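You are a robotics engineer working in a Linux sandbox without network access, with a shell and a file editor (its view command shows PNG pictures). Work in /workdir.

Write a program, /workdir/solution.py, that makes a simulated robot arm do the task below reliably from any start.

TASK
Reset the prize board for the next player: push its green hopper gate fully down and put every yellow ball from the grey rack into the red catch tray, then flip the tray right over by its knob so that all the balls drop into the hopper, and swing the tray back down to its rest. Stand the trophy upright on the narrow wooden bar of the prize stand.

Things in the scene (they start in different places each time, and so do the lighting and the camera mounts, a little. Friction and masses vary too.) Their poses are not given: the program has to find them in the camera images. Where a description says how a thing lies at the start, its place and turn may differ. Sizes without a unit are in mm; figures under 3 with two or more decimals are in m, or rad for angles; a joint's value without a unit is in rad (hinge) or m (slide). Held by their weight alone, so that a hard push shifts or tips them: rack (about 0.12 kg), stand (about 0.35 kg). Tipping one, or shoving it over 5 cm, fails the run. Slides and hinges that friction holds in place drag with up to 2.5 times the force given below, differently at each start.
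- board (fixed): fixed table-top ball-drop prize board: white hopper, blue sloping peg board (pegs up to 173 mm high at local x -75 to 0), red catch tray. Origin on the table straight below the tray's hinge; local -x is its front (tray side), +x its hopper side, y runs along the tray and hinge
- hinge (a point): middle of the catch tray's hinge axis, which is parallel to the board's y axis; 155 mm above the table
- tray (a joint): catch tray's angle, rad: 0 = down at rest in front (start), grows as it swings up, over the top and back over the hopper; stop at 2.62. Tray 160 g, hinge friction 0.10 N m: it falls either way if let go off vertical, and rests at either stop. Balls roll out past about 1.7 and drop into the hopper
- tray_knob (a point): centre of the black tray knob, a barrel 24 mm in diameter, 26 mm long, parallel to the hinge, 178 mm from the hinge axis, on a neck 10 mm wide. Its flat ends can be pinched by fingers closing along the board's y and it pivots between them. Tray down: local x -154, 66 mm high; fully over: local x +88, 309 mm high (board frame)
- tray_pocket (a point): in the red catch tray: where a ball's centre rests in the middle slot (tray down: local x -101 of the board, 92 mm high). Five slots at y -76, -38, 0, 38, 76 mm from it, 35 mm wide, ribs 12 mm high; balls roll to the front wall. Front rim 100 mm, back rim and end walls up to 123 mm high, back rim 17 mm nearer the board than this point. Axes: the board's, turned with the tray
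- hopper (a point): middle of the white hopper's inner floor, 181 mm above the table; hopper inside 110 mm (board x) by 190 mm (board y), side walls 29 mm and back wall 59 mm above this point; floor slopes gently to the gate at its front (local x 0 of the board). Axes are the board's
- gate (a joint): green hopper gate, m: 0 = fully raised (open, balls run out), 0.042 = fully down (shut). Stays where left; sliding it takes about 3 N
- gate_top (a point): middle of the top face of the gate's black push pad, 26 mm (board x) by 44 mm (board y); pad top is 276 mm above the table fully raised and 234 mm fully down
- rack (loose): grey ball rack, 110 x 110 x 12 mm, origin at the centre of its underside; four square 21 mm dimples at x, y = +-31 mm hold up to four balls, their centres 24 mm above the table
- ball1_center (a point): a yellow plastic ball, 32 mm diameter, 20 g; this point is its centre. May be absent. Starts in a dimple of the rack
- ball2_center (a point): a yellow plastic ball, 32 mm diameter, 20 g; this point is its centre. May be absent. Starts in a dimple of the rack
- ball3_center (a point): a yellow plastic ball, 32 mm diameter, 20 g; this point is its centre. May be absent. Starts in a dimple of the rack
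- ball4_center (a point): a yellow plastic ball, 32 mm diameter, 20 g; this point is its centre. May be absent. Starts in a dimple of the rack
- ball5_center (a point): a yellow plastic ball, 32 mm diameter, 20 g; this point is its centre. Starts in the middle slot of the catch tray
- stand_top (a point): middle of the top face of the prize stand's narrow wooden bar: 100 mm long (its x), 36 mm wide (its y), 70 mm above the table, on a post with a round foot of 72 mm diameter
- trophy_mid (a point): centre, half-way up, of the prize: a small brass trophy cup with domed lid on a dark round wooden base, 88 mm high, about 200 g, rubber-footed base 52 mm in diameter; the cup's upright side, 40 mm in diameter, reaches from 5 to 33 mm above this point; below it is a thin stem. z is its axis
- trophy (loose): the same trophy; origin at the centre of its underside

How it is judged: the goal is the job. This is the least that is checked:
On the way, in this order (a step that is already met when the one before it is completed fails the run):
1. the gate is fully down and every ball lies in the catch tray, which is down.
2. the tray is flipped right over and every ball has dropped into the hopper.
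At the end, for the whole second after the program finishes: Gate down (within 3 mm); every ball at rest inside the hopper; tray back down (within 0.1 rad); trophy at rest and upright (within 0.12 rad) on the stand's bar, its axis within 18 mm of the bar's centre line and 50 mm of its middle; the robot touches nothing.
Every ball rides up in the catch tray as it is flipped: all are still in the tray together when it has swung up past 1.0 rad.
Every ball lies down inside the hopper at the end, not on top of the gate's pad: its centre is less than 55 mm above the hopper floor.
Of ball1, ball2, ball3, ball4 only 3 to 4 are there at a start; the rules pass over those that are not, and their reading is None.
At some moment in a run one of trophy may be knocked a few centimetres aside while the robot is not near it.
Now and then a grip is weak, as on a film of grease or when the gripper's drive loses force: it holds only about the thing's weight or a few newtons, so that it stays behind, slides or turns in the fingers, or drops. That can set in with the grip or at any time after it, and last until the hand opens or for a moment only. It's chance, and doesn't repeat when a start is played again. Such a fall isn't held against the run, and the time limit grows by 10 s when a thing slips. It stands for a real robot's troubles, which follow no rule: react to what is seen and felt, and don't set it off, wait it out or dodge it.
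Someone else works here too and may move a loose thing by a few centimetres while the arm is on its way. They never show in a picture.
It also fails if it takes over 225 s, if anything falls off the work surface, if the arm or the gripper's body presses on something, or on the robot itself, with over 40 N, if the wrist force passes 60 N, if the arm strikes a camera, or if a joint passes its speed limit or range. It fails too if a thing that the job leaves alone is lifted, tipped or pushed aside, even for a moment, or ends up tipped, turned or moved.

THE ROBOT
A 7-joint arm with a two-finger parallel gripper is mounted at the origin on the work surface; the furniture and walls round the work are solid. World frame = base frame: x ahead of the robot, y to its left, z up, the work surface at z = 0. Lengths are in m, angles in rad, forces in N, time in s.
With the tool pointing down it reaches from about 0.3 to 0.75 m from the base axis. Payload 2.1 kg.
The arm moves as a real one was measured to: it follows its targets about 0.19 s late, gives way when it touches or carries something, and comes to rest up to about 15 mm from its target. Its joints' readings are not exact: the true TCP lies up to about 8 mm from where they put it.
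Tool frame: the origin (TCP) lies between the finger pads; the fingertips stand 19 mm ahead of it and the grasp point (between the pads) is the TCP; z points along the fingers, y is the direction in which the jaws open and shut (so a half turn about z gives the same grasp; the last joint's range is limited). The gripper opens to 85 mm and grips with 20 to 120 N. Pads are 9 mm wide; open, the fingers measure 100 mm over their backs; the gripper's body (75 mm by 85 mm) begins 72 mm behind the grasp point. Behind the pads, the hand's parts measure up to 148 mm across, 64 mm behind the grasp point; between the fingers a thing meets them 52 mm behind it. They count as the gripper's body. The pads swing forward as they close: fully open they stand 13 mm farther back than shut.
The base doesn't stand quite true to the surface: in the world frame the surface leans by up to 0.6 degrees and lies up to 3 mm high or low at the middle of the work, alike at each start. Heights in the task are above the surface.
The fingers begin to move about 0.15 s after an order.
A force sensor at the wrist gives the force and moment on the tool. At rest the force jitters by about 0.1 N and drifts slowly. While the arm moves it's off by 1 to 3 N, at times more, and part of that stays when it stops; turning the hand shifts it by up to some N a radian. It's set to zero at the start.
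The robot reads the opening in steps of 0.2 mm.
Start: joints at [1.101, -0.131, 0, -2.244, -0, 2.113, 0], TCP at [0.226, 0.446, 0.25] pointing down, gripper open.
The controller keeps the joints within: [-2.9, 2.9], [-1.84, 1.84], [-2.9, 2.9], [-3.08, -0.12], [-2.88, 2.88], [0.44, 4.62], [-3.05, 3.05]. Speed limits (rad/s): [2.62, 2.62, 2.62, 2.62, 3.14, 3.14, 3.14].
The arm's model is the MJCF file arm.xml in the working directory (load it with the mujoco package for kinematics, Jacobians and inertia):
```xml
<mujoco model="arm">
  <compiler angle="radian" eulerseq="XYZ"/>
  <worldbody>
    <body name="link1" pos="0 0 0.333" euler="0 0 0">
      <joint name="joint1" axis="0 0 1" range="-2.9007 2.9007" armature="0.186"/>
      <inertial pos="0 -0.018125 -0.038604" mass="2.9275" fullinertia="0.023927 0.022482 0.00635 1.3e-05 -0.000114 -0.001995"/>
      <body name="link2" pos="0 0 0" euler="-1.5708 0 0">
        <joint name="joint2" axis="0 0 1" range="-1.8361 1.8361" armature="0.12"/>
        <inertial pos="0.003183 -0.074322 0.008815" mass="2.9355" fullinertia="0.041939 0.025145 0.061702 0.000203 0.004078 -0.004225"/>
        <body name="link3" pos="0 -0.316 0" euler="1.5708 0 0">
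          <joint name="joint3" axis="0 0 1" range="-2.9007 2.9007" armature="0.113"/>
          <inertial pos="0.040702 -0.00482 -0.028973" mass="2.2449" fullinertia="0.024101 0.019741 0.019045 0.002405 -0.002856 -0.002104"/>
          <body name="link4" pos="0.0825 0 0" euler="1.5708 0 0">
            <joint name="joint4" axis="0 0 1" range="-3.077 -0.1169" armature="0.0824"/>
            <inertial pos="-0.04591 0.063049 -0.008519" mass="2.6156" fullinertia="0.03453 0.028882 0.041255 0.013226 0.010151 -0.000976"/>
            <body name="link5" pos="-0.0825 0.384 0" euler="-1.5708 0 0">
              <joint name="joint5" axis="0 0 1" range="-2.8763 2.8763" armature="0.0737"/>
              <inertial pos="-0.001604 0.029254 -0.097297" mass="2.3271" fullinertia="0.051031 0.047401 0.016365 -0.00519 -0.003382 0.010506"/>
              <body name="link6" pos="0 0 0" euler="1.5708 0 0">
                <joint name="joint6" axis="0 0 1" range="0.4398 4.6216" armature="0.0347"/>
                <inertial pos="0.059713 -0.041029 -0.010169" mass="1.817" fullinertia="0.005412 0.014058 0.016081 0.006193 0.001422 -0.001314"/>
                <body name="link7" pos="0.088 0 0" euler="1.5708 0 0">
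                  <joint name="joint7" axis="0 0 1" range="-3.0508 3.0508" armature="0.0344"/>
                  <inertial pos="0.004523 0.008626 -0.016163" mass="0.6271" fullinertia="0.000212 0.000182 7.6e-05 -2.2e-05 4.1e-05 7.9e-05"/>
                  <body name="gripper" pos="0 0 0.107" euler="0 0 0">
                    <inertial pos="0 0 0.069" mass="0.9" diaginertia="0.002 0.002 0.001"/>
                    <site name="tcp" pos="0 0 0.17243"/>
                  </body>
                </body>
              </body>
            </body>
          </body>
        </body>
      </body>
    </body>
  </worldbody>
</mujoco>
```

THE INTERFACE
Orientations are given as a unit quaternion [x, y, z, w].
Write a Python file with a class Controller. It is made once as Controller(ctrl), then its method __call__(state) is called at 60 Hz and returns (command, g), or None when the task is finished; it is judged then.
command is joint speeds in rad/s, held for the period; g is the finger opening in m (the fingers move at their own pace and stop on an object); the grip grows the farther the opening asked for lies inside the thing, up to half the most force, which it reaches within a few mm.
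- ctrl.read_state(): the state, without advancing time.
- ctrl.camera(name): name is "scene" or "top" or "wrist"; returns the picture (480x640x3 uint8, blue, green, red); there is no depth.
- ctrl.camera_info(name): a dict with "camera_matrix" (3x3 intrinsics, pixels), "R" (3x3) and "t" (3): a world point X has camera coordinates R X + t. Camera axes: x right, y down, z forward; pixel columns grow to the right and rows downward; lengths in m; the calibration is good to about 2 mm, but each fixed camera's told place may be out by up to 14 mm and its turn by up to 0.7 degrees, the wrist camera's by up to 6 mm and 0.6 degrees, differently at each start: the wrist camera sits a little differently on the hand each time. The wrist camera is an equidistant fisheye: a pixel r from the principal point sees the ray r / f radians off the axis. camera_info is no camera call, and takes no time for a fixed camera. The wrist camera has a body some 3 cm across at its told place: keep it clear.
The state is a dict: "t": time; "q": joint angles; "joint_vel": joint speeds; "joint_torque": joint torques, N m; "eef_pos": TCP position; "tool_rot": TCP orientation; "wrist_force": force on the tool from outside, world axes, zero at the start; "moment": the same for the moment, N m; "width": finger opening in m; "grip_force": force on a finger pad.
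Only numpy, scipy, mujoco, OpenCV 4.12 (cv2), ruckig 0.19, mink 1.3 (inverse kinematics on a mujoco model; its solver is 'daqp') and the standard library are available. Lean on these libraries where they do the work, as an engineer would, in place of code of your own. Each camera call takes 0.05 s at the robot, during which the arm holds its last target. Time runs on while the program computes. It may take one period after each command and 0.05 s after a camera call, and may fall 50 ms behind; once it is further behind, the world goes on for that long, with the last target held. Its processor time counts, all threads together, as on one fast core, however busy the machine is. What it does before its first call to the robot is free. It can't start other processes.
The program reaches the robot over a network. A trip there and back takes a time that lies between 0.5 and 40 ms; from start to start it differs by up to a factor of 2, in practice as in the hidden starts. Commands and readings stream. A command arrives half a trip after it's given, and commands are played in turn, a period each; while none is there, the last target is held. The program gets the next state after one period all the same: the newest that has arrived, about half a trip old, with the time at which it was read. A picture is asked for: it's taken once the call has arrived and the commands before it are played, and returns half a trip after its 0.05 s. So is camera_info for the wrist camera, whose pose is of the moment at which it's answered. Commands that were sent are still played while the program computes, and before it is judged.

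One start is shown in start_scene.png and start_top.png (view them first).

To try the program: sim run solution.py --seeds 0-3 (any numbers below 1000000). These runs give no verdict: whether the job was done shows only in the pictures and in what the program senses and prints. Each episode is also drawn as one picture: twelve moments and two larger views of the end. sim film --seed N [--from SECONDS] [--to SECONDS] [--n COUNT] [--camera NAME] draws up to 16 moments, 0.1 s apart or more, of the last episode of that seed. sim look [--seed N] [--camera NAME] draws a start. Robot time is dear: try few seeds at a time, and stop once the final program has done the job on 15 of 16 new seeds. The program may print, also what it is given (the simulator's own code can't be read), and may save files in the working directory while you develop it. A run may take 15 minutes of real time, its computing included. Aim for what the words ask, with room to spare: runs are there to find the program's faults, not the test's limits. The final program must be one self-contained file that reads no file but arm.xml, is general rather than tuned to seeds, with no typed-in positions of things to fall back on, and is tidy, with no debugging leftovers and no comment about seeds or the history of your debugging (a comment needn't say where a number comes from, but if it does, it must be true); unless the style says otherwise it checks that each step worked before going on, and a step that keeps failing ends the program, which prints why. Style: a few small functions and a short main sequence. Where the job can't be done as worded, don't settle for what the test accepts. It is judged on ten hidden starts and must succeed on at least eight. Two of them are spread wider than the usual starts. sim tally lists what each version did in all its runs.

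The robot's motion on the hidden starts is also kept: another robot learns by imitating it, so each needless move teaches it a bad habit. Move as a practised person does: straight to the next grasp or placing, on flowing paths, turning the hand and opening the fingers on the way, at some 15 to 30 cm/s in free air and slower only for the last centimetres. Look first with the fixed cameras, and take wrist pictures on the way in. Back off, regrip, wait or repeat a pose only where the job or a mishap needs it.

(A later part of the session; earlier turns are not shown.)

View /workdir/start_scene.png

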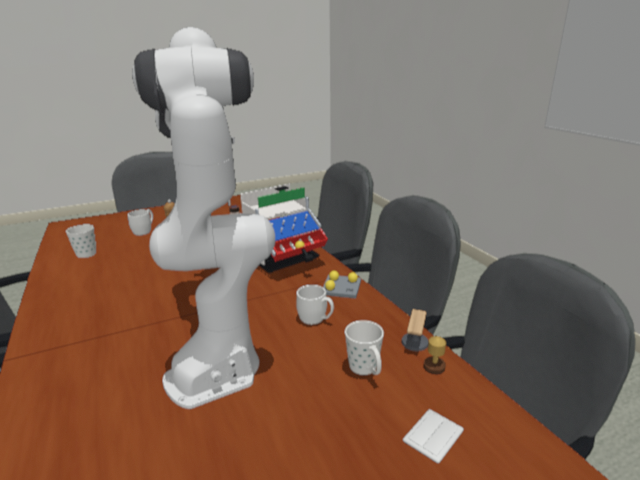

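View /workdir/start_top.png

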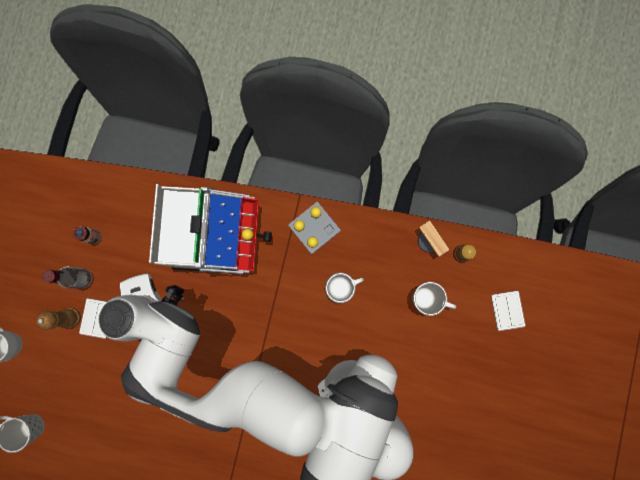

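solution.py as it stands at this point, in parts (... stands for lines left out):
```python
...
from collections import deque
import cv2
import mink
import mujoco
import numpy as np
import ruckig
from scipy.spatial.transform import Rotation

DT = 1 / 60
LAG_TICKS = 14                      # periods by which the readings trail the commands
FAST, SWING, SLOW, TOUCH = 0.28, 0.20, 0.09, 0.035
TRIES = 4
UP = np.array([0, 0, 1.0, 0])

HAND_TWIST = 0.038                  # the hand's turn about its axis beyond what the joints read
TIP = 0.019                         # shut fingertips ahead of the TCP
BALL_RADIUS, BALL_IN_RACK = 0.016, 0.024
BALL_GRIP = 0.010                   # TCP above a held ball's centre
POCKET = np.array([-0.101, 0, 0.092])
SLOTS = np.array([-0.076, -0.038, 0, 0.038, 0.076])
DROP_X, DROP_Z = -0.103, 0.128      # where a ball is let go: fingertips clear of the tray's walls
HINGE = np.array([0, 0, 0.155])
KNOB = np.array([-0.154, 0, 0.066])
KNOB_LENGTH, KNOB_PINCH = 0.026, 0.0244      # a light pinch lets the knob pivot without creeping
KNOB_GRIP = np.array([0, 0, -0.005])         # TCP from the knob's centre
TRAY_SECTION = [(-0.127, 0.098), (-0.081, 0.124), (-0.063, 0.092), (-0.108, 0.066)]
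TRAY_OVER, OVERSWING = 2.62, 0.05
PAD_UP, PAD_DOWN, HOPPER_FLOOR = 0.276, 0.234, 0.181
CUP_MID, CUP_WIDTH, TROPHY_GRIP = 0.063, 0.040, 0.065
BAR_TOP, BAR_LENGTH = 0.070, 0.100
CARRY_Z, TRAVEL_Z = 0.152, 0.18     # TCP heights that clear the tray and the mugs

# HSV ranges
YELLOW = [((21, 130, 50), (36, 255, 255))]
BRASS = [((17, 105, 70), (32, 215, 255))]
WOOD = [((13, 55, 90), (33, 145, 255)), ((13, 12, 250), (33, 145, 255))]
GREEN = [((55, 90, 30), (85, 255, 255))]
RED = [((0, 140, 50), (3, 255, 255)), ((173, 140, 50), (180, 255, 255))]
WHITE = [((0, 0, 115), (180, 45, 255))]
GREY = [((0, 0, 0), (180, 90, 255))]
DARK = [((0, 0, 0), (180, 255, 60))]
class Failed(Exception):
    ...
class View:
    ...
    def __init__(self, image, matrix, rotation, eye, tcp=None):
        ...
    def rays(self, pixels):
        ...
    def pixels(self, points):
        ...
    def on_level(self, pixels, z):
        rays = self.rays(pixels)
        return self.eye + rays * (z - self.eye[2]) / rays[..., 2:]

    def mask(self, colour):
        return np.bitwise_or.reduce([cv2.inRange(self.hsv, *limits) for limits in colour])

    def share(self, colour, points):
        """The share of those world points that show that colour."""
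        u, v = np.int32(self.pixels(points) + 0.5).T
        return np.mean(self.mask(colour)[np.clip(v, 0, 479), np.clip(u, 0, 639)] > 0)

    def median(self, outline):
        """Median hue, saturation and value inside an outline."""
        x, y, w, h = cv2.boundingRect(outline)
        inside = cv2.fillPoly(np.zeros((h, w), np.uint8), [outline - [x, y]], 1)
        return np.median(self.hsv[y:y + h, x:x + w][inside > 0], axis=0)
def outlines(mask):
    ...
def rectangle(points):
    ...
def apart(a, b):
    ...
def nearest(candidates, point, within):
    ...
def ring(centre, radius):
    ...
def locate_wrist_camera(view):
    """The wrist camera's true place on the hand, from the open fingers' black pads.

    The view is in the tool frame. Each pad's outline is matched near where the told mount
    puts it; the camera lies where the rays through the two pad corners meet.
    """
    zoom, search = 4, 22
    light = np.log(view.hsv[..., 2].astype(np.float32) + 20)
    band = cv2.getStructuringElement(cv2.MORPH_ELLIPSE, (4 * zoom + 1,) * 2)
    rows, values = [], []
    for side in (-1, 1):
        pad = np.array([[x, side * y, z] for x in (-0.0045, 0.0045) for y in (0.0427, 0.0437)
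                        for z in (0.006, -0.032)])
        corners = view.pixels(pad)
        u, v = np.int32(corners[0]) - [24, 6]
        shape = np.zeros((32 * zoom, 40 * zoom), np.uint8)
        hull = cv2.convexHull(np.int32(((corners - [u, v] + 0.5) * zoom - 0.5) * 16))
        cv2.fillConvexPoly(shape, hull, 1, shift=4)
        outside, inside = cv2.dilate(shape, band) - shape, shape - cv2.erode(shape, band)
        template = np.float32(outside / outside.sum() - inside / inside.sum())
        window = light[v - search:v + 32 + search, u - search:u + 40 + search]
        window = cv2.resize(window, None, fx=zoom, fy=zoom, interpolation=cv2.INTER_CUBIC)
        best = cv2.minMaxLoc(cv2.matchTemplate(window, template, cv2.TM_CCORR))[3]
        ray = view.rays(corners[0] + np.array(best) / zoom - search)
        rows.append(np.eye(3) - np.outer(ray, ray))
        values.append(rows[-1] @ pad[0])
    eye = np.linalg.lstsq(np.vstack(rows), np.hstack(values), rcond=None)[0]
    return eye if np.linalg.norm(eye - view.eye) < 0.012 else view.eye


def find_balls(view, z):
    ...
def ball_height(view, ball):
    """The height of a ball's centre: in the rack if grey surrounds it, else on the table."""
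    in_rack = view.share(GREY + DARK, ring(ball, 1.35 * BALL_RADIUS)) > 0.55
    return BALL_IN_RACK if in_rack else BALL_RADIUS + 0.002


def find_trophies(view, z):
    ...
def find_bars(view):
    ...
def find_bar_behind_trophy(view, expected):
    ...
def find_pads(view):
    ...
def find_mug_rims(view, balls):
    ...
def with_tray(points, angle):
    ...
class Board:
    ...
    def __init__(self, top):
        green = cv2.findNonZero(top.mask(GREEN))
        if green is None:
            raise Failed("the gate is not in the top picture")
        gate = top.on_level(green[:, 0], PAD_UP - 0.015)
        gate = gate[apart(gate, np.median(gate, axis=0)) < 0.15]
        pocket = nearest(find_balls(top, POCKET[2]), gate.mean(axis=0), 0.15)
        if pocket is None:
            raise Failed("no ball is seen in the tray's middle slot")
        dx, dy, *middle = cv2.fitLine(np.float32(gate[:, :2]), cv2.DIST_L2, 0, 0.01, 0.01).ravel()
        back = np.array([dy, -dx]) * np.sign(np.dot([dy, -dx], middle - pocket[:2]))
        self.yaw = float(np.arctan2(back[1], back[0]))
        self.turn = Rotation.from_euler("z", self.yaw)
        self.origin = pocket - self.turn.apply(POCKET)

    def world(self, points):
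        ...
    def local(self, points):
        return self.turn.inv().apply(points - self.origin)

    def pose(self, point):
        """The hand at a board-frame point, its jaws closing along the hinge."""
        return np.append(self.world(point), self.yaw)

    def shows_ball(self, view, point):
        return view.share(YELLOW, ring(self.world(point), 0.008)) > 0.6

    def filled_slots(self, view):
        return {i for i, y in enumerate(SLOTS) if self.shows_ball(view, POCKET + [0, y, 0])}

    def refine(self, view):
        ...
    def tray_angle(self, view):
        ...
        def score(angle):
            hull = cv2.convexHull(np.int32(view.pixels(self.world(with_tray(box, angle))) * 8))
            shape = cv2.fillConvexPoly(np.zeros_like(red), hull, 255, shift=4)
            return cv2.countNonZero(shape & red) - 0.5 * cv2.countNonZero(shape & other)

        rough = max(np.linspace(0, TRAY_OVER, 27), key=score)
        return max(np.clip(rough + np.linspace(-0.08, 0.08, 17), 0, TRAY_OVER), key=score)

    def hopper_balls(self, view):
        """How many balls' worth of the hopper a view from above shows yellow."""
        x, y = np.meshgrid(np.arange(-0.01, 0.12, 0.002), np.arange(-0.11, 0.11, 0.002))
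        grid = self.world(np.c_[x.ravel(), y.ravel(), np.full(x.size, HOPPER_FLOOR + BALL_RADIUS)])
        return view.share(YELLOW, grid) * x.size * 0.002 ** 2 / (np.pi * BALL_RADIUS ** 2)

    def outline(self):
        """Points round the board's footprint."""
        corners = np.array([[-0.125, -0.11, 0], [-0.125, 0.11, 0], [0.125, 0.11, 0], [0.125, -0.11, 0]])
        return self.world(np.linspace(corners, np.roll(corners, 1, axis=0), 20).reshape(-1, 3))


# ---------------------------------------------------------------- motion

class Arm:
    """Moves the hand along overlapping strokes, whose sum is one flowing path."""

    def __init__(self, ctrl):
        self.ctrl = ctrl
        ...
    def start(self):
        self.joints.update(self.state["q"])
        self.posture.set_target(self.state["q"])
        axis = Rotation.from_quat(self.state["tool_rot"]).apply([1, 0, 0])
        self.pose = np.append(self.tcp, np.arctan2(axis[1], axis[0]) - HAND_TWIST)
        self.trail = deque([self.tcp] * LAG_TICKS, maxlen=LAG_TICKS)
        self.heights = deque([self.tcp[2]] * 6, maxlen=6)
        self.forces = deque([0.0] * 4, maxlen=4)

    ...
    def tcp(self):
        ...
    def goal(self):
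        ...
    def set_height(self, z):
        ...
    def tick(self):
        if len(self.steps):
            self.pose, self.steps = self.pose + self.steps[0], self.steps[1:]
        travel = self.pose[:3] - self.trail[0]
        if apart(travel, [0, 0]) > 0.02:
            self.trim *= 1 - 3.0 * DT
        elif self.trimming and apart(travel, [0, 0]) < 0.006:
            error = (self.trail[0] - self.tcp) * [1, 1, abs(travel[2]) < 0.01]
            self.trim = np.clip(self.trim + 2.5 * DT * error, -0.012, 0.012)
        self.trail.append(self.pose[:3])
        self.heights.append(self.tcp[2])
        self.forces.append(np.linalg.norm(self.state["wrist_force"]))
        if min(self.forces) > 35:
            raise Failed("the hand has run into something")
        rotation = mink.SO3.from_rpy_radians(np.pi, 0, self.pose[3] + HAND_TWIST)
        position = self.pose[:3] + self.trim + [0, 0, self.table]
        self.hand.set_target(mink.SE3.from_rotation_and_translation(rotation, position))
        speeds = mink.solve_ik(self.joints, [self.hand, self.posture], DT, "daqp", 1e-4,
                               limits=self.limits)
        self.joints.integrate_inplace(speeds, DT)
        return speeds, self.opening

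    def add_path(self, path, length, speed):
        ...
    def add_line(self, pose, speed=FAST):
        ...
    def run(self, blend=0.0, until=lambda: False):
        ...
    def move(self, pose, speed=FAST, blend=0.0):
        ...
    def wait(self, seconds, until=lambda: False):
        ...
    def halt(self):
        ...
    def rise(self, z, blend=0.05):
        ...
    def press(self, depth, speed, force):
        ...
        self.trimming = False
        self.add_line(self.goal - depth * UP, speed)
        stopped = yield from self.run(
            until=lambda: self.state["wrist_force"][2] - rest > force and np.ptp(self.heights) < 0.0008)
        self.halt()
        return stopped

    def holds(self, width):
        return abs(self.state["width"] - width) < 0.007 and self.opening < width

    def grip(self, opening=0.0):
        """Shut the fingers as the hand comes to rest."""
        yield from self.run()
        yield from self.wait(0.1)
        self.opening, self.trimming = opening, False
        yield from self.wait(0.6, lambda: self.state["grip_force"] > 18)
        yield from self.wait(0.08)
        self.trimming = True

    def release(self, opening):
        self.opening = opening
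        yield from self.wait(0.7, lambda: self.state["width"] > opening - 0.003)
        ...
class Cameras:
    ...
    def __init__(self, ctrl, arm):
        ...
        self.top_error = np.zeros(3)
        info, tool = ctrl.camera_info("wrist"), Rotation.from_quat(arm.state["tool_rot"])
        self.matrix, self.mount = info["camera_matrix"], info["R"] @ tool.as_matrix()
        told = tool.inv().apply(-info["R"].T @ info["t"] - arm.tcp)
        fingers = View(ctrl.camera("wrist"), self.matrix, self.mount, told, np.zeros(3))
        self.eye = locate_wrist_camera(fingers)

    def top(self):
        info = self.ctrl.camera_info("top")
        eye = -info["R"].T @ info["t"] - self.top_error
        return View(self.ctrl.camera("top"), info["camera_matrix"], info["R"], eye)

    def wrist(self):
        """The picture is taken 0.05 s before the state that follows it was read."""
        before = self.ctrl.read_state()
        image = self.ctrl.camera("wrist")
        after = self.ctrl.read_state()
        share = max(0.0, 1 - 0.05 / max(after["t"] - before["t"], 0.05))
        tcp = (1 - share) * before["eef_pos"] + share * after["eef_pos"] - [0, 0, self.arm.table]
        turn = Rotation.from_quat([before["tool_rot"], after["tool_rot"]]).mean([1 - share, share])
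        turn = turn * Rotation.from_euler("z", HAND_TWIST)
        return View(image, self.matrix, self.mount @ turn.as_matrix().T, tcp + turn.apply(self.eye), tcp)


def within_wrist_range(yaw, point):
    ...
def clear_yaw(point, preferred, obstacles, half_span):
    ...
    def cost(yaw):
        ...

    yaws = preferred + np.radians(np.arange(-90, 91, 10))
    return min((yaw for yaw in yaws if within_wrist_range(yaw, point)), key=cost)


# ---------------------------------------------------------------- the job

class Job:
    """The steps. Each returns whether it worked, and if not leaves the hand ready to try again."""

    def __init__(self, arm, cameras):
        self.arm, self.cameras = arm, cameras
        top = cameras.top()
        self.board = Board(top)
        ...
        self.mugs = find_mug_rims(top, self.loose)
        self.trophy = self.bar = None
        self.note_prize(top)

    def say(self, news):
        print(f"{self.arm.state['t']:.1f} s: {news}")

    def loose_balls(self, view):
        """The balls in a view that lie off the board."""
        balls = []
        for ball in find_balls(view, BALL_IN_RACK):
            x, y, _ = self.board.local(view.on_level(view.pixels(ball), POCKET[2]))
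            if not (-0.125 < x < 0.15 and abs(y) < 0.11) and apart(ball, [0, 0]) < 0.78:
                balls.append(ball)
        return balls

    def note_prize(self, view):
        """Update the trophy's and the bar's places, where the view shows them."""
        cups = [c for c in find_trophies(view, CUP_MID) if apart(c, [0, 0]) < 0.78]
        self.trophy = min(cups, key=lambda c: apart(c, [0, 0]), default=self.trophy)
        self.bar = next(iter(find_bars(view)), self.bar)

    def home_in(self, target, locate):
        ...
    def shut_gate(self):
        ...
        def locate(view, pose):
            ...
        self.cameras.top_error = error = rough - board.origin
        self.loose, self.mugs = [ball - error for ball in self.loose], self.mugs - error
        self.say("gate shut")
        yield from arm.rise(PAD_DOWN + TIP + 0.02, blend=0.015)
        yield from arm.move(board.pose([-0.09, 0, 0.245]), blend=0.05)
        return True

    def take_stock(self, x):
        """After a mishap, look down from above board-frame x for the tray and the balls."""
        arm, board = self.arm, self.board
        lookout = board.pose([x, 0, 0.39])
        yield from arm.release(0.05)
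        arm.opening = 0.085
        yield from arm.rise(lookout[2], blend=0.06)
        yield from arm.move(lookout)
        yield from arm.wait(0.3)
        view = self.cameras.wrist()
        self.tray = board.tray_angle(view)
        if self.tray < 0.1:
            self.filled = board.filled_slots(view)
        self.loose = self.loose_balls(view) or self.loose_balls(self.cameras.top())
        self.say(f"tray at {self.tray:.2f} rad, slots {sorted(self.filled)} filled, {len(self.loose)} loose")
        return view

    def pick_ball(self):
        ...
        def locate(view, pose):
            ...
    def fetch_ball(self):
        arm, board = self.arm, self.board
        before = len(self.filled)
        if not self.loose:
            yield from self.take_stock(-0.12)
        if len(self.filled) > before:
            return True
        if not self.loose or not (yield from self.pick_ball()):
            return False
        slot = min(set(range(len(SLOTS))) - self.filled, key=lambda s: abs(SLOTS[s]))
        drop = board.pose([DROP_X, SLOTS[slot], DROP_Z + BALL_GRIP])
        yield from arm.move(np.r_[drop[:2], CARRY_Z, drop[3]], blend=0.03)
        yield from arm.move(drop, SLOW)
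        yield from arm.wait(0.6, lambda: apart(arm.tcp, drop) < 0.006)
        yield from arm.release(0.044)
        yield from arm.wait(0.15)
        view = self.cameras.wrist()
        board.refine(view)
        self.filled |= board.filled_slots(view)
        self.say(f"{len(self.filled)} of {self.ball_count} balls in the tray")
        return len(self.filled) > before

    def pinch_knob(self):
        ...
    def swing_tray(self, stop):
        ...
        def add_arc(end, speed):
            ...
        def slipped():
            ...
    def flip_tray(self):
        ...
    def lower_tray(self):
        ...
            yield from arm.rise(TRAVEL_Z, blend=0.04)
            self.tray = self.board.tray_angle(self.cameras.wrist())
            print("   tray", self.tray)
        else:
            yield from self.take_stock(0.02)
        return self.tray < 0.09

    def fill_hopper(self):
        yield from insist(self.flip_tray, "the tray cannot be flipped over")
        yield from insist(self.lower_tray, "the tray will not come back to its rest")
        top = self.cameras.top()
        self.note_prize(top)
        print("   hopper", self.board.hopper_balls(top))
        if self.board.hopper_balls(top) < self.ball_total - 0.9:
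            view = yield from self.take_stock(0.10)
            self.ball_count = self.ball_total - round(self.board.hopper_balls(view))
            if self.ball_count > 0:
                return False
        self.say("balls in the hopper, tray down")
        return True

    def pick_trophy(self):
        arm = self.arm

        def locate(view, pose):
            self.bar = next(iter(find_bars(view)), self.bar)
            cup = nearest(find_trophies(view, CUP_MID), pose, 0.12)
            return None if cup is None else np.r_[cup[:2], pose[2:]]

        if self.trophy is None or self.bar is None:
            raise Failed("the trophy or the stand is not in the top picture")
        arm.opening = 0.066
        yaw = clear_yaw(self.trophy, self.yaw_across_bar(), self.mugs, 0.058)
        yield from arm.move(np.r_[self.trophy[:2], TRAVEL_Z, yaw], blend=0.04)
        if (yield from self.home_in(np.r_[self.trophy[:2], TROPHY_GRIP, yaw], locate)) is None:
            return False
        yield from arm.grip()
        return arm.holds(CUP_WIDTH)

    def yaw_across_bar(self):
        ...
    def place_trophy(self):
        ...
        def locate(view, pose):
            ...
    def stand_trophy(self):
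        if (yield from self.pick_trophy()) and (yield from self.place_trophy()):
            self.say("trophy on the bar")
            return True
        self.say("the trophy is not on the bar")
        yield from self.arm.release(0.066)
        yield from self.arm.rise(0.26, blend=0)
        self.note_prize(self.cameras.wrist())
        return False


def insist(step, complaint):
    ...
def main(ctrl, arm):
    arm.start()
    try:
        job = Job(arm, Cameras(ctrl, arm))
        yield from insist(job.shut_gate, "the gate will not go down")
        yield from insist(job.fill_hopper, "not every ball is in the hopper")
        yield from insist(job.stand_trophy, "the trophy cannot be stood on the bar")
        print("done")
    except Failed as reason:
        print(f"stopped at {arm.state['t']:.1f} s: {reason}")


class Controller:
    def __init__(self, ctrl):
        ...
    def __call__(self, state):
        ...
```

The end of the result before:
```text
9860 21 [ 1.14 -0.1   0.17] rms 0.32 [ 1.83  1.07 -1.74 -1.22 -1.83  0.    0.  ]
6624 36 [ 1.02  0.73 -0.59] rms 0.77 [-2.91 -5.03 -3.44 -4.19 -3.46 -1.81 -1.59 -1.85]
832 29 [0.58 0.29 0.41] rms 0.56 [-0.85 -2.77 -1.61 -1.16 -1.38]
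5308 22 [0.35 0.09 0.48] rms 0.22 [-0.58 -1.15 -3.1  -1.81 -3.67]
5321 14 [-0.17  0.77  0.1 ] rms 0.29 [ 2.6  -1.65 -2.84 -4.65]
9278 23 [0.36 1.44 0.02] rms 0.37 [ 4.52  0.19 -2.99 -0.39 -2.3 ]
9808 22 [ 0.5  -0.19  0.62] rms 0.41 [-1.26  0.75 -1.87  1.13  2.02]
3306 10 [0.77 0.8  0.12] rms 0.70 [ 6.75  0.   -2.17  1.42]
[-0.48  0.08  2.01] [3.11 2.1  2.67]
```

```bash
cd /workdir; python - <<'E'
s=open('solution.py').read()
def rep(a,b):
    global s
    assert s.count(a)==1,a
    s=s.replace(a,b)
rep("HAND_TWIST = 0.038                  # the hand's turn about its axis beyond what the joints read",
    "HAND_SKEW = Rotation.from_rotvec([0.011, 0.011, 0.040])     # the true hand against its readings")
rep('''        turn = turn * Rotation.from_euler("z", HAND_TWIST)
''','''        turn = turn * HAND_SKEW
''')
rep('''        axis = Rotation.from_quat(self.state["tool_rot"]).apply([1, 0, 0])
        self.pose = np.append(self.tcp, np.arctan2(axis[1], axis[0]) - HAND_TWIST)''','''        axis = (Rotation.from_quat(self.state["tool_rot"]) * HAND_SKEW).apply([1, 0, 0])
        self.pose = np.append(self.tcp, np.arctan2(axis[1], axis[0]))''')
rep('''        rotation = mink.SO3.from_rpy_radians(np.pi, 0, self.pose[3] + HAND_TWIST)
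''','''        rotation = mink.SO3.from_rpy_radians(np.pi, 0, self.pose[3] + HAND_SKEW.as_rotvec()[2])
''')
rep('(0.006, -0.032)','(0.004, -0.034)')
rep('''    def share(self, colour, points):
        """The share of those world points that show that colour."""
        u, v = np.int32(self.pixels(points) + 0.5).T
        return np.mean(self.mask(colour)[np.clip(v, 0, 479), np.clip(u, 0, 639)] > 0)
''','''    def shows(self, colour, points):
        """For each world point, whether the picture has that colour there."""
        u, v = np.int32(self.pixels(points) + 0.5).T
        return self.mask(colour)[np.clip(v, 0, 479), np.clip(u, 0, 639)] > 0
''')
rep('view.share(GREY + DARK, ring(ball, 1.35 * BALL_RADIUS))','view.shows(GREY + DARK, ring(ball, 1.35 * BALL_RADIUS)).mean()')
rep('view.share(YELLOW, ring(self.world(point), 0.008))','view.shows(YELLOW, ring(self.world(point), 0.008)).mean()')
a=s.index('    def hopper_balls(');b=s.index('    def outline(')
s=s[:a]+'''    def hopper_balls(self, view):
        """How many balls a view from above shows in the hopper.

        They line up along the gate, partly under its pad, so the row's yellow length counts them.
        """
        step = 0.002
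        x, y = np.meshgrid(np.arange(0, 0.12, step), np.arange(-0.11, 0.11, step))
        grid = self.world(np.c_[x.ravel(), y.ravel(), np.full(x.size, HOPPER_FLOOR + BALL_RADIUS)])
        yellow = view.shows(YELLOW, grid).reshape(x.shape)
        by_length = yellow.any(axis=1).sum() * step / (2 * BALL_RADIUS)
        by_area = yellow.sum() * step ** 2 / (np.pi * BALL_RADIUS ** 2)
        return max(by_length, by_area)

'''+s[b:]
open('solution.py','w').write(s)
E
python - <<'E'
from solution import *
import pickle
for f in ('9860','6624','832','5308','5321','9278','9808','3306','6055','9082','3436'):
    L,P=pickle.load(open('d/r%s.pkl'%f,'rb'));V=[View(p['im'],*p['a'][:3],p['a'][3] if len(p['a'])>3 and p['a'][3] is not False else None) for p in P];b=Board(V[1])
    ball=nearest(find_balls(V[3],POCKET[2]),b.world(POCKET),.06);b.origin=ball-b.turn.apply(POCKET)
    print(f,len(find_balls(V[1],.024)),[(p['who'],v.fisheye,round(b.hopper_balls(v),2)) for p,v in zip(P,V) if p['who'] in('flip_tray','fill_hopper','take_stock','pick_trophy')])
E
```

```text
9860 4 [('flip_tray', True, np.float64(3.94)), ('fill_hopper', False, np.float64(3.5)), ('take_stock', True, np.float64(3.81)), ('take_stock', False, np.float64(3.56)), ('take_stock', True, np.float64(3.62)), ('take_stock', False, np.float64(1.31)), ('take_stock', True, np.float64(2.56)), ('take_stock', False, np.float64(1.69)), ('take_stock', True, np.float64(2.56)), ('take_stock', False, np.float64(1.69)), ('take_stock', True, np.float64(2.56)), ('take_stock', False, np.float64(1.62)), ('take_stock', True, np.float64(2.56)), ('take_stock', False, np.float64(1.62))]
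6624 5 [('flip_tray', True, np.float64(4.88))]
832 5 [('flip_tray', True, np.float64(4.88))]
5308 5 [('flip_tray', True, np.float64(4.81))]
5321 4 [('flip_tray', True, np.float64(3.94))]
9278 5 [('flip_tray', True, np.float64(4.81))]
9808 5 [('flip_tray', True, np.float64(4.88))]
3306 4 [('flip_tray', True, np.float64(3.75))]
6055 5 [('flip_tray', True, np.float64(4.81)), ('pick_trophy', False, np.float64(4.44))]
9082 4 [('flip_tray', True, np.float64(3.88)), ('pick_trophy', False, np.float64(3.44))]
3436 5 [('flip_tray', True, np.float64(4.44)), ('pick_trophy', False, np.float64(4.75))]
```

```bash
cd /workdir; python - <<'E'
s=open('solution.py').read()
def rep(a,b):
    global s
    assert s.count(a)==1,a
    s=s.replace(a,b)
rep('return max(by_length, by_area)','return int(max(by_length, by_area) + 0.88)')
rep('''    def holds(self, width):
        return abs(self.state["width"] - width) < 0.007 and self.opening < width
''','''    def holds(self, width):
        return abs(self.state["width"] - width) < 0.008 and self.opening < width

    def carry(self, pose, width, blend):
        """Move with a thing that wide in the fingers; stops and returns False if it is lost."""
        self.add_line(pose)
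        if (yield from self.run(blend, until=lambda: not self.holds(width))):
            self.halt()
        return self.holds(width)
''')
rep('''    def top(self):''','''    def top(self):''')
a=s.index('class Job:');b=s.index('class Controller')
s=s[:a]+'''def at_height(pose, z):
    return np.array([pose[0], pose[1], z, pose[3]])


def insist(step, complaint):
    """Try a step until it reports that it has worked."""
    for _ in range(TRIES):
        if (yield from step()):
            return
    raise Failed(complaint)


class Job:
    """The steps, and what is known of the scene between them."""

    def __init__(self, arm, cameras):
        self.arm, self.cameras = arm, cameras
        self.first_look = cameras.top()
        self.board = Board(self.first_look)
        self.tray = 0.0
        self.filled = {len(SLOTS) // 2}
        self.in_hopper = 0
        self.balls = self.loose = self.mugs = self.trophy = self.bar = None

    def say(self, news):
        print(f"{self.arm.state['t']:.1f} s: {news}")

    def survey(self, top):
        self.loose = self.board.loose_balls(top)
        self.balls = len(self.loose) + len(self.filled)
        self.mugs = find_mug_rims(top, self.loose)
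        self.note_prize(top)

    def note_prize(self, view):
        """Update the trophy's and the bar's places, where the view shows them."""
        trophy = nearest(find_trophies(view, CUP_MID), [0, 0], REACH)
        self.trophy = self.trophy if trophy is None else trophy
        self.bar = next(iter(find_bars(view)), self.bar)

    def home_in(self, target, locate):
        """Come down toward a pose, correcting it from wrist pictures on the way.

        locate(view, pose) gives the pose as seen, or None. Returns the pose, with the last
        centimetres still under way, or None if the thing cannot be found.
        """
        arm = self.arm
        for _ in range(TRIES):
            far = locate(self.cameras.wrist(), target)
            if far is not None:
                target = far
                room = arm.goal[2] - target[2] - 0.05
                yield from arm.move(at_height(target, arm.goal[2]), blend=0.01 + 0.5 * room)
            yield from arm.move(target + 0.05 * UP, blend=0.02)
            arm.add_line(target, SLOW)
            yield from arm.run(until=lambda: arm.tcp[2] - target[2] + 2 * apart(arm.tcp, target) < 0.065)
            near = locate(self.cameras.wrist(), target)
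            if near is not None and apart(near, target) < 0.011:
                arm.add_line(near, SLOW)
                return near
            arm.halt()
            yield from arm.rise(target[2] + 0.06, blend=0.01)
            if near is None and far is None:
                break
        return None

    def look_from(self, pose):
        """After a mishap: let go, and take a wrist picture from that pose."""
        arm = self.arm
        yield from arm.release(max(arm.opening, 0.05))
        yield from arm.rise(pose[2], blend=0.06)
        arm.opening = 0.085
        yield from arm.move(at_height(pose, arm.goal[2]), blend=0.04)
        yield from arm.move(pose)
        yield from arm.wait(0.3)
        return self.cameras.wrist()

    # the gate

    def shut_gate(self):
        arm, board = self.arm, self.board

        def locate(view, pose):
            ball = nearest(find_balls(view, POCKET[2]), board.world(POCKET), 0.07)
            if ball is None:
                return None
            board.origin = ball - board.turn.apply(POCKET)
            expected = board.world([0, 0, PAD_UP])
            pad = nearest(find_pads(view), expected, 0.02)
            return np.append(expected if pad is None else pad, board.yaw) + TIP * UP

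        arm.opening, arm.trimming = 0.0, True
        touch = board.pose([0, 0, PAD_UP + TIP])
        yield from arm.rise(touch[2] + 0.075, blend=0.07)
        yield from arm.move(touch + 0.075 * UP, blend=0.03)
        if (yield from self.home_in(touch, locate)) is None:
            return False
        yield from arm.run(blend=0.012)
        stopped = yield from arm.press(PAD_UP - PAD_DOWN + 0.05, 0.06, 11)
        if not stopped or abs(arm.tcp[2] - TIP - PAD_DOWN) > 0.012:
            return False
        self.say("gate shut")
        arm.set_height(PAD_DOWN + TIP)
        self.cameras.top_error = board.first_origin - board.origin
        self.first_look.eye -= self.cameras.top_error
        self.survey(self.first_look)
        yield from arm.rise(PAD_DOWN + TIP + 0.02, blend=0.015)
        yield from arm.move(board.pose([-0.09, 0, 0.245]), blend=0.05)
        return True

    # the balls

    def pick_ball(self):
        arm, board = self.arm, self.board

        def locate(view, pose):
            balls = board.loose_balls(view)
            ball = nearest(balls, pose, 0.15)
            if ball is None:
                return None
            if len(balls) > len(self.loose):
                self.loose = [other for other in balls if other is not ball]
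            ball = view.on_level(view.pixels(ball), ball_height(view, ball))
            return np.append(ball, pose[3]) + BALL_GRIP * UP

        self.loose.sort(key=lambda ball: apart(ball, arm.goal))
        ball = self.loose.pop(0)
        obstacles = [self.mugs, board.outline()] + ([] if self.trophy is None else [ring(self.trophy, 0.02)])
        grasp = np.append(ball, clear_yaw(ball, board.yaw, np.vstack(obstacles), 0.074)) + BALL_GRIP * UP
        arm.opening, arm.trimming = 0.052, True
        yield from arm.rise(CARRY_Z - 0.02, blend=0.03)
        yield from arm.move(at_height(grasp, CARRY_Z), blend=0.04)
        grasp = yield from self.home_in(grasp, locate)
        if grasp is None:
            return False
        yield from arm.grip()
        if (yield from arm.carry(at_height(grasp, CARRY_Z), 2 * BALL_RADIUS, blend=0.05)):
            return True
        self.say("the ball stayed behind")
        self.loose.append(grasp[:3] - [0, 0, BALL_GRIP])
        return False

    def drop_ball(self):
        arm, board = self.arm, self.board
        slot = min(set(range(len(SLOTS))) - self.filled, key=lambda i: abs(SLOTS[i]))
        drop = board.pose([DROP_X, SLOTS[slot], DROP_Z + BALL_GRIP])
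        if not (yield from arm.carry(at_height(drop, CARRY_Z), 2 * BALL_RADIUS, blend=0.03)):
            self.say("the ball was dropped")
            return
        yield from arm.move(drop, SLOW)
        yield from arm.wait(0.6, lambda: apart(arm.tcp, drop) < 0.006)
        yield from arm.release(0.044)
        for _ in range(2):
            yield from arm.wait(0.15)
            view = self.cameras.wrist()
            self.filled |= board.filled_slots(view)
            if slot in self.filled:
                board.refine(view)
                break

    def fetch_ball(self):
        board, before = self.board, len(self.filled)
        if not self.loose:
            view = yield from self.look_from(board.pose([-0.12, 0, 0.30]))
            self.filled |= board.filled_slots(view)
            self.loose = board.loose_balls(view) or board.loose_balls(self.cameras.top())
        if len(self.filled) == before and self.loose and (yield from self.pick_ball()):
            yield from self.drop_ball()
            if len(self.filled) == before:
                self.loose = []
        return len(self.filled) > before

    # the tray

    def find_tray(self):
        """After a slip: look for the tray from high up, then again from just above its knob."""
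        board = self.board
        far = yield from self.look_from(board.pose([0, 0, 0.39]))
        knob = with_tray(KNOB, board.tray_angle(far))
        near = yield from self.look_from(board.pose(knob * [0.8, 1, 1] + [0, 0, 0.08]))
        self.tray = board.tray_angle(near)
        self.filled, self.loose = board.filled_slots(far) | board.filled_slots(near), []
        self.say(f"the tray stands at {self.tray:.2f} rad")

    def pinch_knob(self):
        arm = self.arm
        arm.opening, arm.trimming = 0.048, True
        grasp = self.board.pose(with_tray(KNOB, self.tray) + KNOB_GRIP)
        yield from arm.move(at_height(grasp, arm.goal[2]), blend=0.025)
        yield from arm.move(grasp + 0.03 * UP, blend=0.02)
        arm.add_line(grasp, SLOW)
        yield from arm.grip(KNOB_PINCH)

    def swing_tray(self, stop):
        """Carry the knob round the hinge and ease the tray against that stop."""
        arm, board = self.arm, self.board

        def add_arc(end, speed):
            start, self.tray = self.tray, end
            arm.add_path(lambda u: np.c_[board.world(with_tray(KNOB, start + u * (end - start))), 0 * u],
                         np.linalg.norm(KNOB - HINGE) * abs(end - start), speed)

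        def slipped():
            if arm.state["grip_force"] < 5:
                arm.opening = 0.0
            return not arm.holds(KNOB_LENGTH)

        if not arm.holds(KNOB_LENGTH):
            yield from self.pinch_knob()
        arm.trimming = False
        overswing = OVERSWING if stop > 0 else -OVERSWING
        if abs(stop - self.tray) > 2 * OVERSWING:
            add_arc(stop - overswing, SWING)
            yield from arm.run(blend=0.004, until=slipped)
        add_arc(stop + overswing, TOUCH)
        if (yield from arm.run(until=slipped)) or (yield from arm.wait(0.2, slipped)):
            arm.halt()
            self.say("the knob slipped")
            return False
        return True

    def flip_tray(self):
        board = self.board
        while self.tray < TRAY_DOWN and len(self.filled) + self.in_hopper < self.balls:
            yield from insist(self.fetch_ball, "a ball cannot be brought into the tray")
            self.say(f"{len(self.filled)} balls in the tray")
        if (yield from self.swing_tray(TRAY_OVER)):
            yield from self.arm.wait(0.25)
            view = self.cameras.wrist()
            if board.shows_ball(view, [0, 0, PAD_DOWN + BALL_RADIUS]):
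                raise Failed("a ball has come to rest on the gate's pad")
            if board.tray_angle(view) > TRAY_OVER - 0.12:
                self.in_hopper, self.filled = board.hopper_balls(view), set()
                self.say("tray flipped over")
                return True
        yield from self.find_tray()
        return False

    def lower_tray(self):
        if (yield from self.swing_tray(0.0)):
            yield from self.arm.release(0.048)
            yield from self.arm.rise(TRAVEL_Z, blend=0.04)
            self.tray = self.board.tray_angle(self.cameras.wrist())
        else:
            yield from self.find_tray()
        return self.tray < TRAY_DOWN

    def fill_hopper(self):
        board = self.board
        yield from insist(self.flip_tray, "the tray cannot be flipped over")
        yield from insist(self.lower_tray, "the tray will not come back to its rest")
        top = self.cameras.top()
        self.note_prize(top)
        self.in_hopper = max(self.in_hopper, board.hopper_balls(top))
        if self.in_hopper < self.balls:
            self.in_hopper = board.hopper_balls((yield from self.look_from(board.pose([0.06, 0, 0.33]))))
            yield from self.arm.move(board.pose([-0.12, 0, 0.30]), blend=0.04)
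        self.say(f"tray down, {self.in_hopper} of {self.balls} balls in the hopper")
        return self.in_hopper >= self.balls

    # the trophy

    def yaw_for_bar(self):
        """A yaw that puts the jaws along the bar, so that its ends show beside the held trophy."""
        yaws = self.bar[3] + np.pi * np.arange(-2.5, 3)
        yaws = [y for y in yaws if within_wrist_range(y, self.bar) and within_wrist_range(y, self.trophy)]
        return min(yaws, key=lambda yaw: abs(yaw - self.arm.goal[3]))

    def pick_trophy(self):
        arm = self.arm

        def grasp_at(cup, preferred):
            along = np.array([np.cos(self.bar[3]), np.sin(self.bar[3]), 0])
            bar = [ring(self.bar[:3] + x * along, 0.018) for x in (-0.035, 0, 0.035)]
            return np.r_[cup[:2], TROPHY_GRIP, clear_yaw(cup, preferred, np.vstack([self.mugs, *bar]), 0.056)]

        def locate(view, pose):
            self.bar = next(iter(find_bars(view)), self.bar)
            cup = nearest(find_trophies(view, CUP_MID), pose, 0.12)
            if cup is None:
                return None
            return np.r_[cup[:2], pose[2:]] if apart(cup, pose) < 0.011 else grasp_at(cup, pose[3])

        arm.opening = 0.066
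        grasp = grasp_at(self.trophy, self.yaw_for_bar())
        yield from arm.move(at_height(grasp, TRAVEL_Z), blend=0.04)
        if (yield from self.home_in(grasp, locate)) is None:
            raise Failed("the trophy is not found standing upright")
        yield from arm.grip()
        return (yield from arm.carry(at_height(arm.goal, TROPHY_CARRY_Z), CUP_WIDTH, blend=0.04))

    def place_trophy(self):
        arm = self.arm

        def locate(view, pose):
            middle = find_bar_behind_trophy(view, self.bar) if arm.holds(CUP_WIDTH) else None
            if middle is None:
                return None
            self.bar = np.append(middle, self.bar[3])
            return np.r_[middle[:2], pose[2:]]

        place = np.r_[self.bar[:2], BAR_TOP + TROPHY_GRIP + 0.010, self.yaw_for_bar()]
        if not (yield from arm.carry(at_height(place, TROPHY_CARRY_Z), CUP_WIDTH, blend=0.02)):
            return False
        place = yield from self.home_in(place, locate)
        if not arm.holds(CUP_WIDTH):
            arm.halt()
            return False
        if place is None:
            raise Failed("the stand's bar cannot be seen under the trophy")
        yield from arm.run(blend=0.012)
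        if not (yield from arm.press(0.04, TOUCH, 3)):
            raise Failed("the trophy does not meet the bar")
        arm.add_line(at_height(place, arm.tcp[2]), TOUCH)
        yield from arm.release(0.066)
        yield from arm.rise(place[2] + 0.06, blend=0)
        return True

    def trophy_on_bar(self, view):
        return nearest(find_trophies(view, BAR_TOP + CUP_MID), self.bar, 0.014) is not None

    def stand_trophy(self):
        if self.trophy is None or self.bar is None:
            raise Failed("the trophy or the stand is not in the top picture")
        if (yield from self.pick_trophy()) and (yield from self.place_trophy()):
            if self.trophy_on_bar(self.cameras.wrist()):
                return True
        self.say("the trophy has slipped")
        view = yield from self.look_from(at_height(self.arm.goal, 0.22))
        self.note_prize(view)
        return self.trophy_on_bar(view)


def main(ctrl, arm):
    arm.start()
    try:
        job = Job(arm, Cameras(ctrl, arm))
        yield from insist(job.shut_gate, "the gate will not go down")
        yield from insist(job.fill_hopper, "not every ball is in the hopper")
        yield from insist(job.stand_trophy, "the trophy cannot be stood on the bar")
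        job.say("trophy on the bar, done")
    except Failed as reason:
        print(f"stopped at {arm.state['t']:.1f} s: {reason}")


'''+s[b:]
rep('''        self.origin = pocket - self.turn.apply(POCKET)
''','''        self.origin = self.first_origin = pocket - self.turn.apply(POCKET)
''')
rep('''    def shows_ball(''','''    def loose_balls(self, view):
        """The balls in a view that lie off the board."""
        balls = []
        for ball in find_balls(view, BALL_IN_RACK):
            x, y, _ = self.local(view.on_level(view.pixels(ball), POCKET[2]))
            if not (-0.125 < x < 0.15 and abs(y) < 0.11) and apart(ball, [0, 0]) < REACH:
                balls.append(ball)
        return balls

    def shows_ball(''')
rep('TRAY_OVER, OVERSWING = 2.62, 0.05','TRAY_DOWN, TRAY_OVER, OVERSWING = 0.09, 2.62, 0.05')
rep('CARRY_Z, TRAVEL_Z = 0.152, 0.18     # TCP heights that clear the tray and the mugs','CARRY_Z, TRAVEL_Z, TROPHY_CARRY_Z = 0.152, 0.18, 0.20       # TCP heights that clear tray and mugs')
rep('TRIES = 4\n','REACH = 0.78\nTRIES = 4\n')
open('solution.py','w').write(s)
E
python - <<'E'
from solution import *
import pickle
for f in ('6055','9082','3436','9860'):
    L,P=pickle.load(open('d/r%s.pkl'%f,'rb'))
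    for p in P[-7:]:
        v=View(p['im'],*p['a'][:3],p['a'][3] if len(p['a'])>3 and p['a'][3] is not False else None);o=[]
        for c in outlines(v.mask(BRASS+WOOD)):
            _,l,w,_=rectangle(v.on_level(c,.07))
            if w>.025 and l<.12:
                m=cv2.erode(cv2.fillPoly(np.zeros((480,640),np.uint8),[c],1),np.ones((3,3)));o.append((round(l*1e3),round(w*1e3),np.percentile(v.hsv[...,1][m>0],[3,50,97]).astype(int).tolist()))
        print(f,o)
E
cat solution.py tail.py > dev.py; sim run dev.py --seeds 4-5
```

```text
6055 []
6055 []
6055 [(31, 28, [166, 189, 195]), (42, 39, [151, 152, 153]), (31, 28, [158, 189, 195]), (101, 39, [104, 107, 109]), (28, 28, [162, 190, 194]), (34, 28, [151, 189, 195])]
6055 [(101, 37, [63, 111, 114]), (41, 41, [159, 162, 164])]
6055 [(70, 41, [82, 92, 115]), (51, 41, [159, 162, 165])]
6055 [(107, 101, [48, 160, 163])]
6055 [(110, 96, [48, 160, 163])]
9082 []
9082 []
9082 [(40, 37, [143, 157, 160]), (102, 39, [100, 106, 111]), (29, 26, [162, 189, 198]), (32, 26, [164, 189, 199])]
9082 [(100, 35, [68, 80, 124]), (45, 40, [167, 173, 176])]
9082 [(49, 40, [140, 170, 174])]
9082 [(102, 78, [143, 171, 175])]
9082 [(102, 78, [138, 169, 175])]
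3436 []
3436 [(31, 26, [164, 192, 198]), (103, 39, [95, 98, 105]), (37, 34, [152, 154, 155])]
3436 [(40, 40, [132, 156, 167])]
3436 [(48, 40, [160, 164, 166])]
3436 [(107, 77, [160, 164, 167]), (100, 37, [23, 31, 90])]
3436 [(101, 78, [160, 164, 167]), (101, 38, [20, 35, 116])]
3436 [(96, 62, [113, 164, 167]), (37, 37, [112, 115, 121])]
9860 [(42, 36, [152, 160, 162]), (101, 39, [90, 99, 105]), (28, 25, [170, 187, 194])]
9860 [(38, 27, [94, 192, 202]), (45, 27, [88, 191, 214]), (43, 27, [98, 197, 208])]
9860 [(42, 36, [153, 160, 162]), (101, 39, [90, 99, 105]), (28, 25, [166, 187, 195])]
9860 [(38, 27, [92, 193, 202]), (43, 27, [97, 195, 207])]
9860 [(42, 36, [152, 160, 161]), (101, 39, [90, 99, 105]), (28, 25, [163, 186, 195])]
9860 [(38, 27, [94, 193, 202]), (46, 27, [90, 186, 211]), (42, 29, [92, 196, 207])]
9860 [(42, 36, [153, 160, 161]), (101, 39, [90, 99, 105]), (28, 25, [169, 187, 195])]
seed 4: ran (38.03 s, 0.09 s of it while the program computed)
  peaks (forces smoothed over 0.04 s; joint_speed as a share of its limit): {'wrist_N': 15.16, 'joint_speed': 0.33}
  printed:
       1.5 shut_gate h=71 [17.8 -2.  -0. ]
    3.6 s: gate shut
    9.0 s: 2 balls in the tray
    13.8 s: 3 balls in the tray
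    18.8 s: 4 balls in the tray
    24.4 s: tray flipped over
    28.8 s: tray down, 4 of 4 balls in the hopper
       30.9 pick_trophy h=117 [  0.7 -13.7   0. ]
       31.8 pick_trophy h=55 [0.7 2.8 0. ]
       34.3 place_trophy h=46 None
       34.5 place_trophy h=46 [1.  2.4 0. ]
    36.6 s: trophy on the bar, done
    d/r9238.pkl table 3.7
seed 5: ran (42.75 s, 0.07 s of it while the program computed)
  peaks (forces smoothed over 0.04 s; joint_speed as a share of its limit): {'wrist_N': 17.88, 'joint_speed': 0.33}; upsets: ['trophy knocked at 18.3 s']
  printed:
    3.8 s: gate shut
    9.1 s: 2 balls in the tray
    13.5 s: 3 balls in the tray
    18.3 s: 4 balls in the tray
    23.2 s: 5 balls in the tray
    28.8 s: tray flipped over
    33.1 s: tray down, 5 of 5 balls in the hopper
       35.0 pick_trophy h=116 [-1.9 -6.7  0. ]
       35.7 pick_trophy h=55 [0.6 1.9 0. ]
       38.1 place_trophy h=47 None
       38.5 place_trophy h=46 [-1.5  0.2  0. ]
    40.5 s: the trophy has slipped
    41.3 s: trophy on the bar, done
    d/r3474.pkl table 4.0
seed 4 drawn, picture: /workdir/pics/film_35_4.png
seed 5 drawn, picture: /workdir/pics/film_35_5.png
2 run
```

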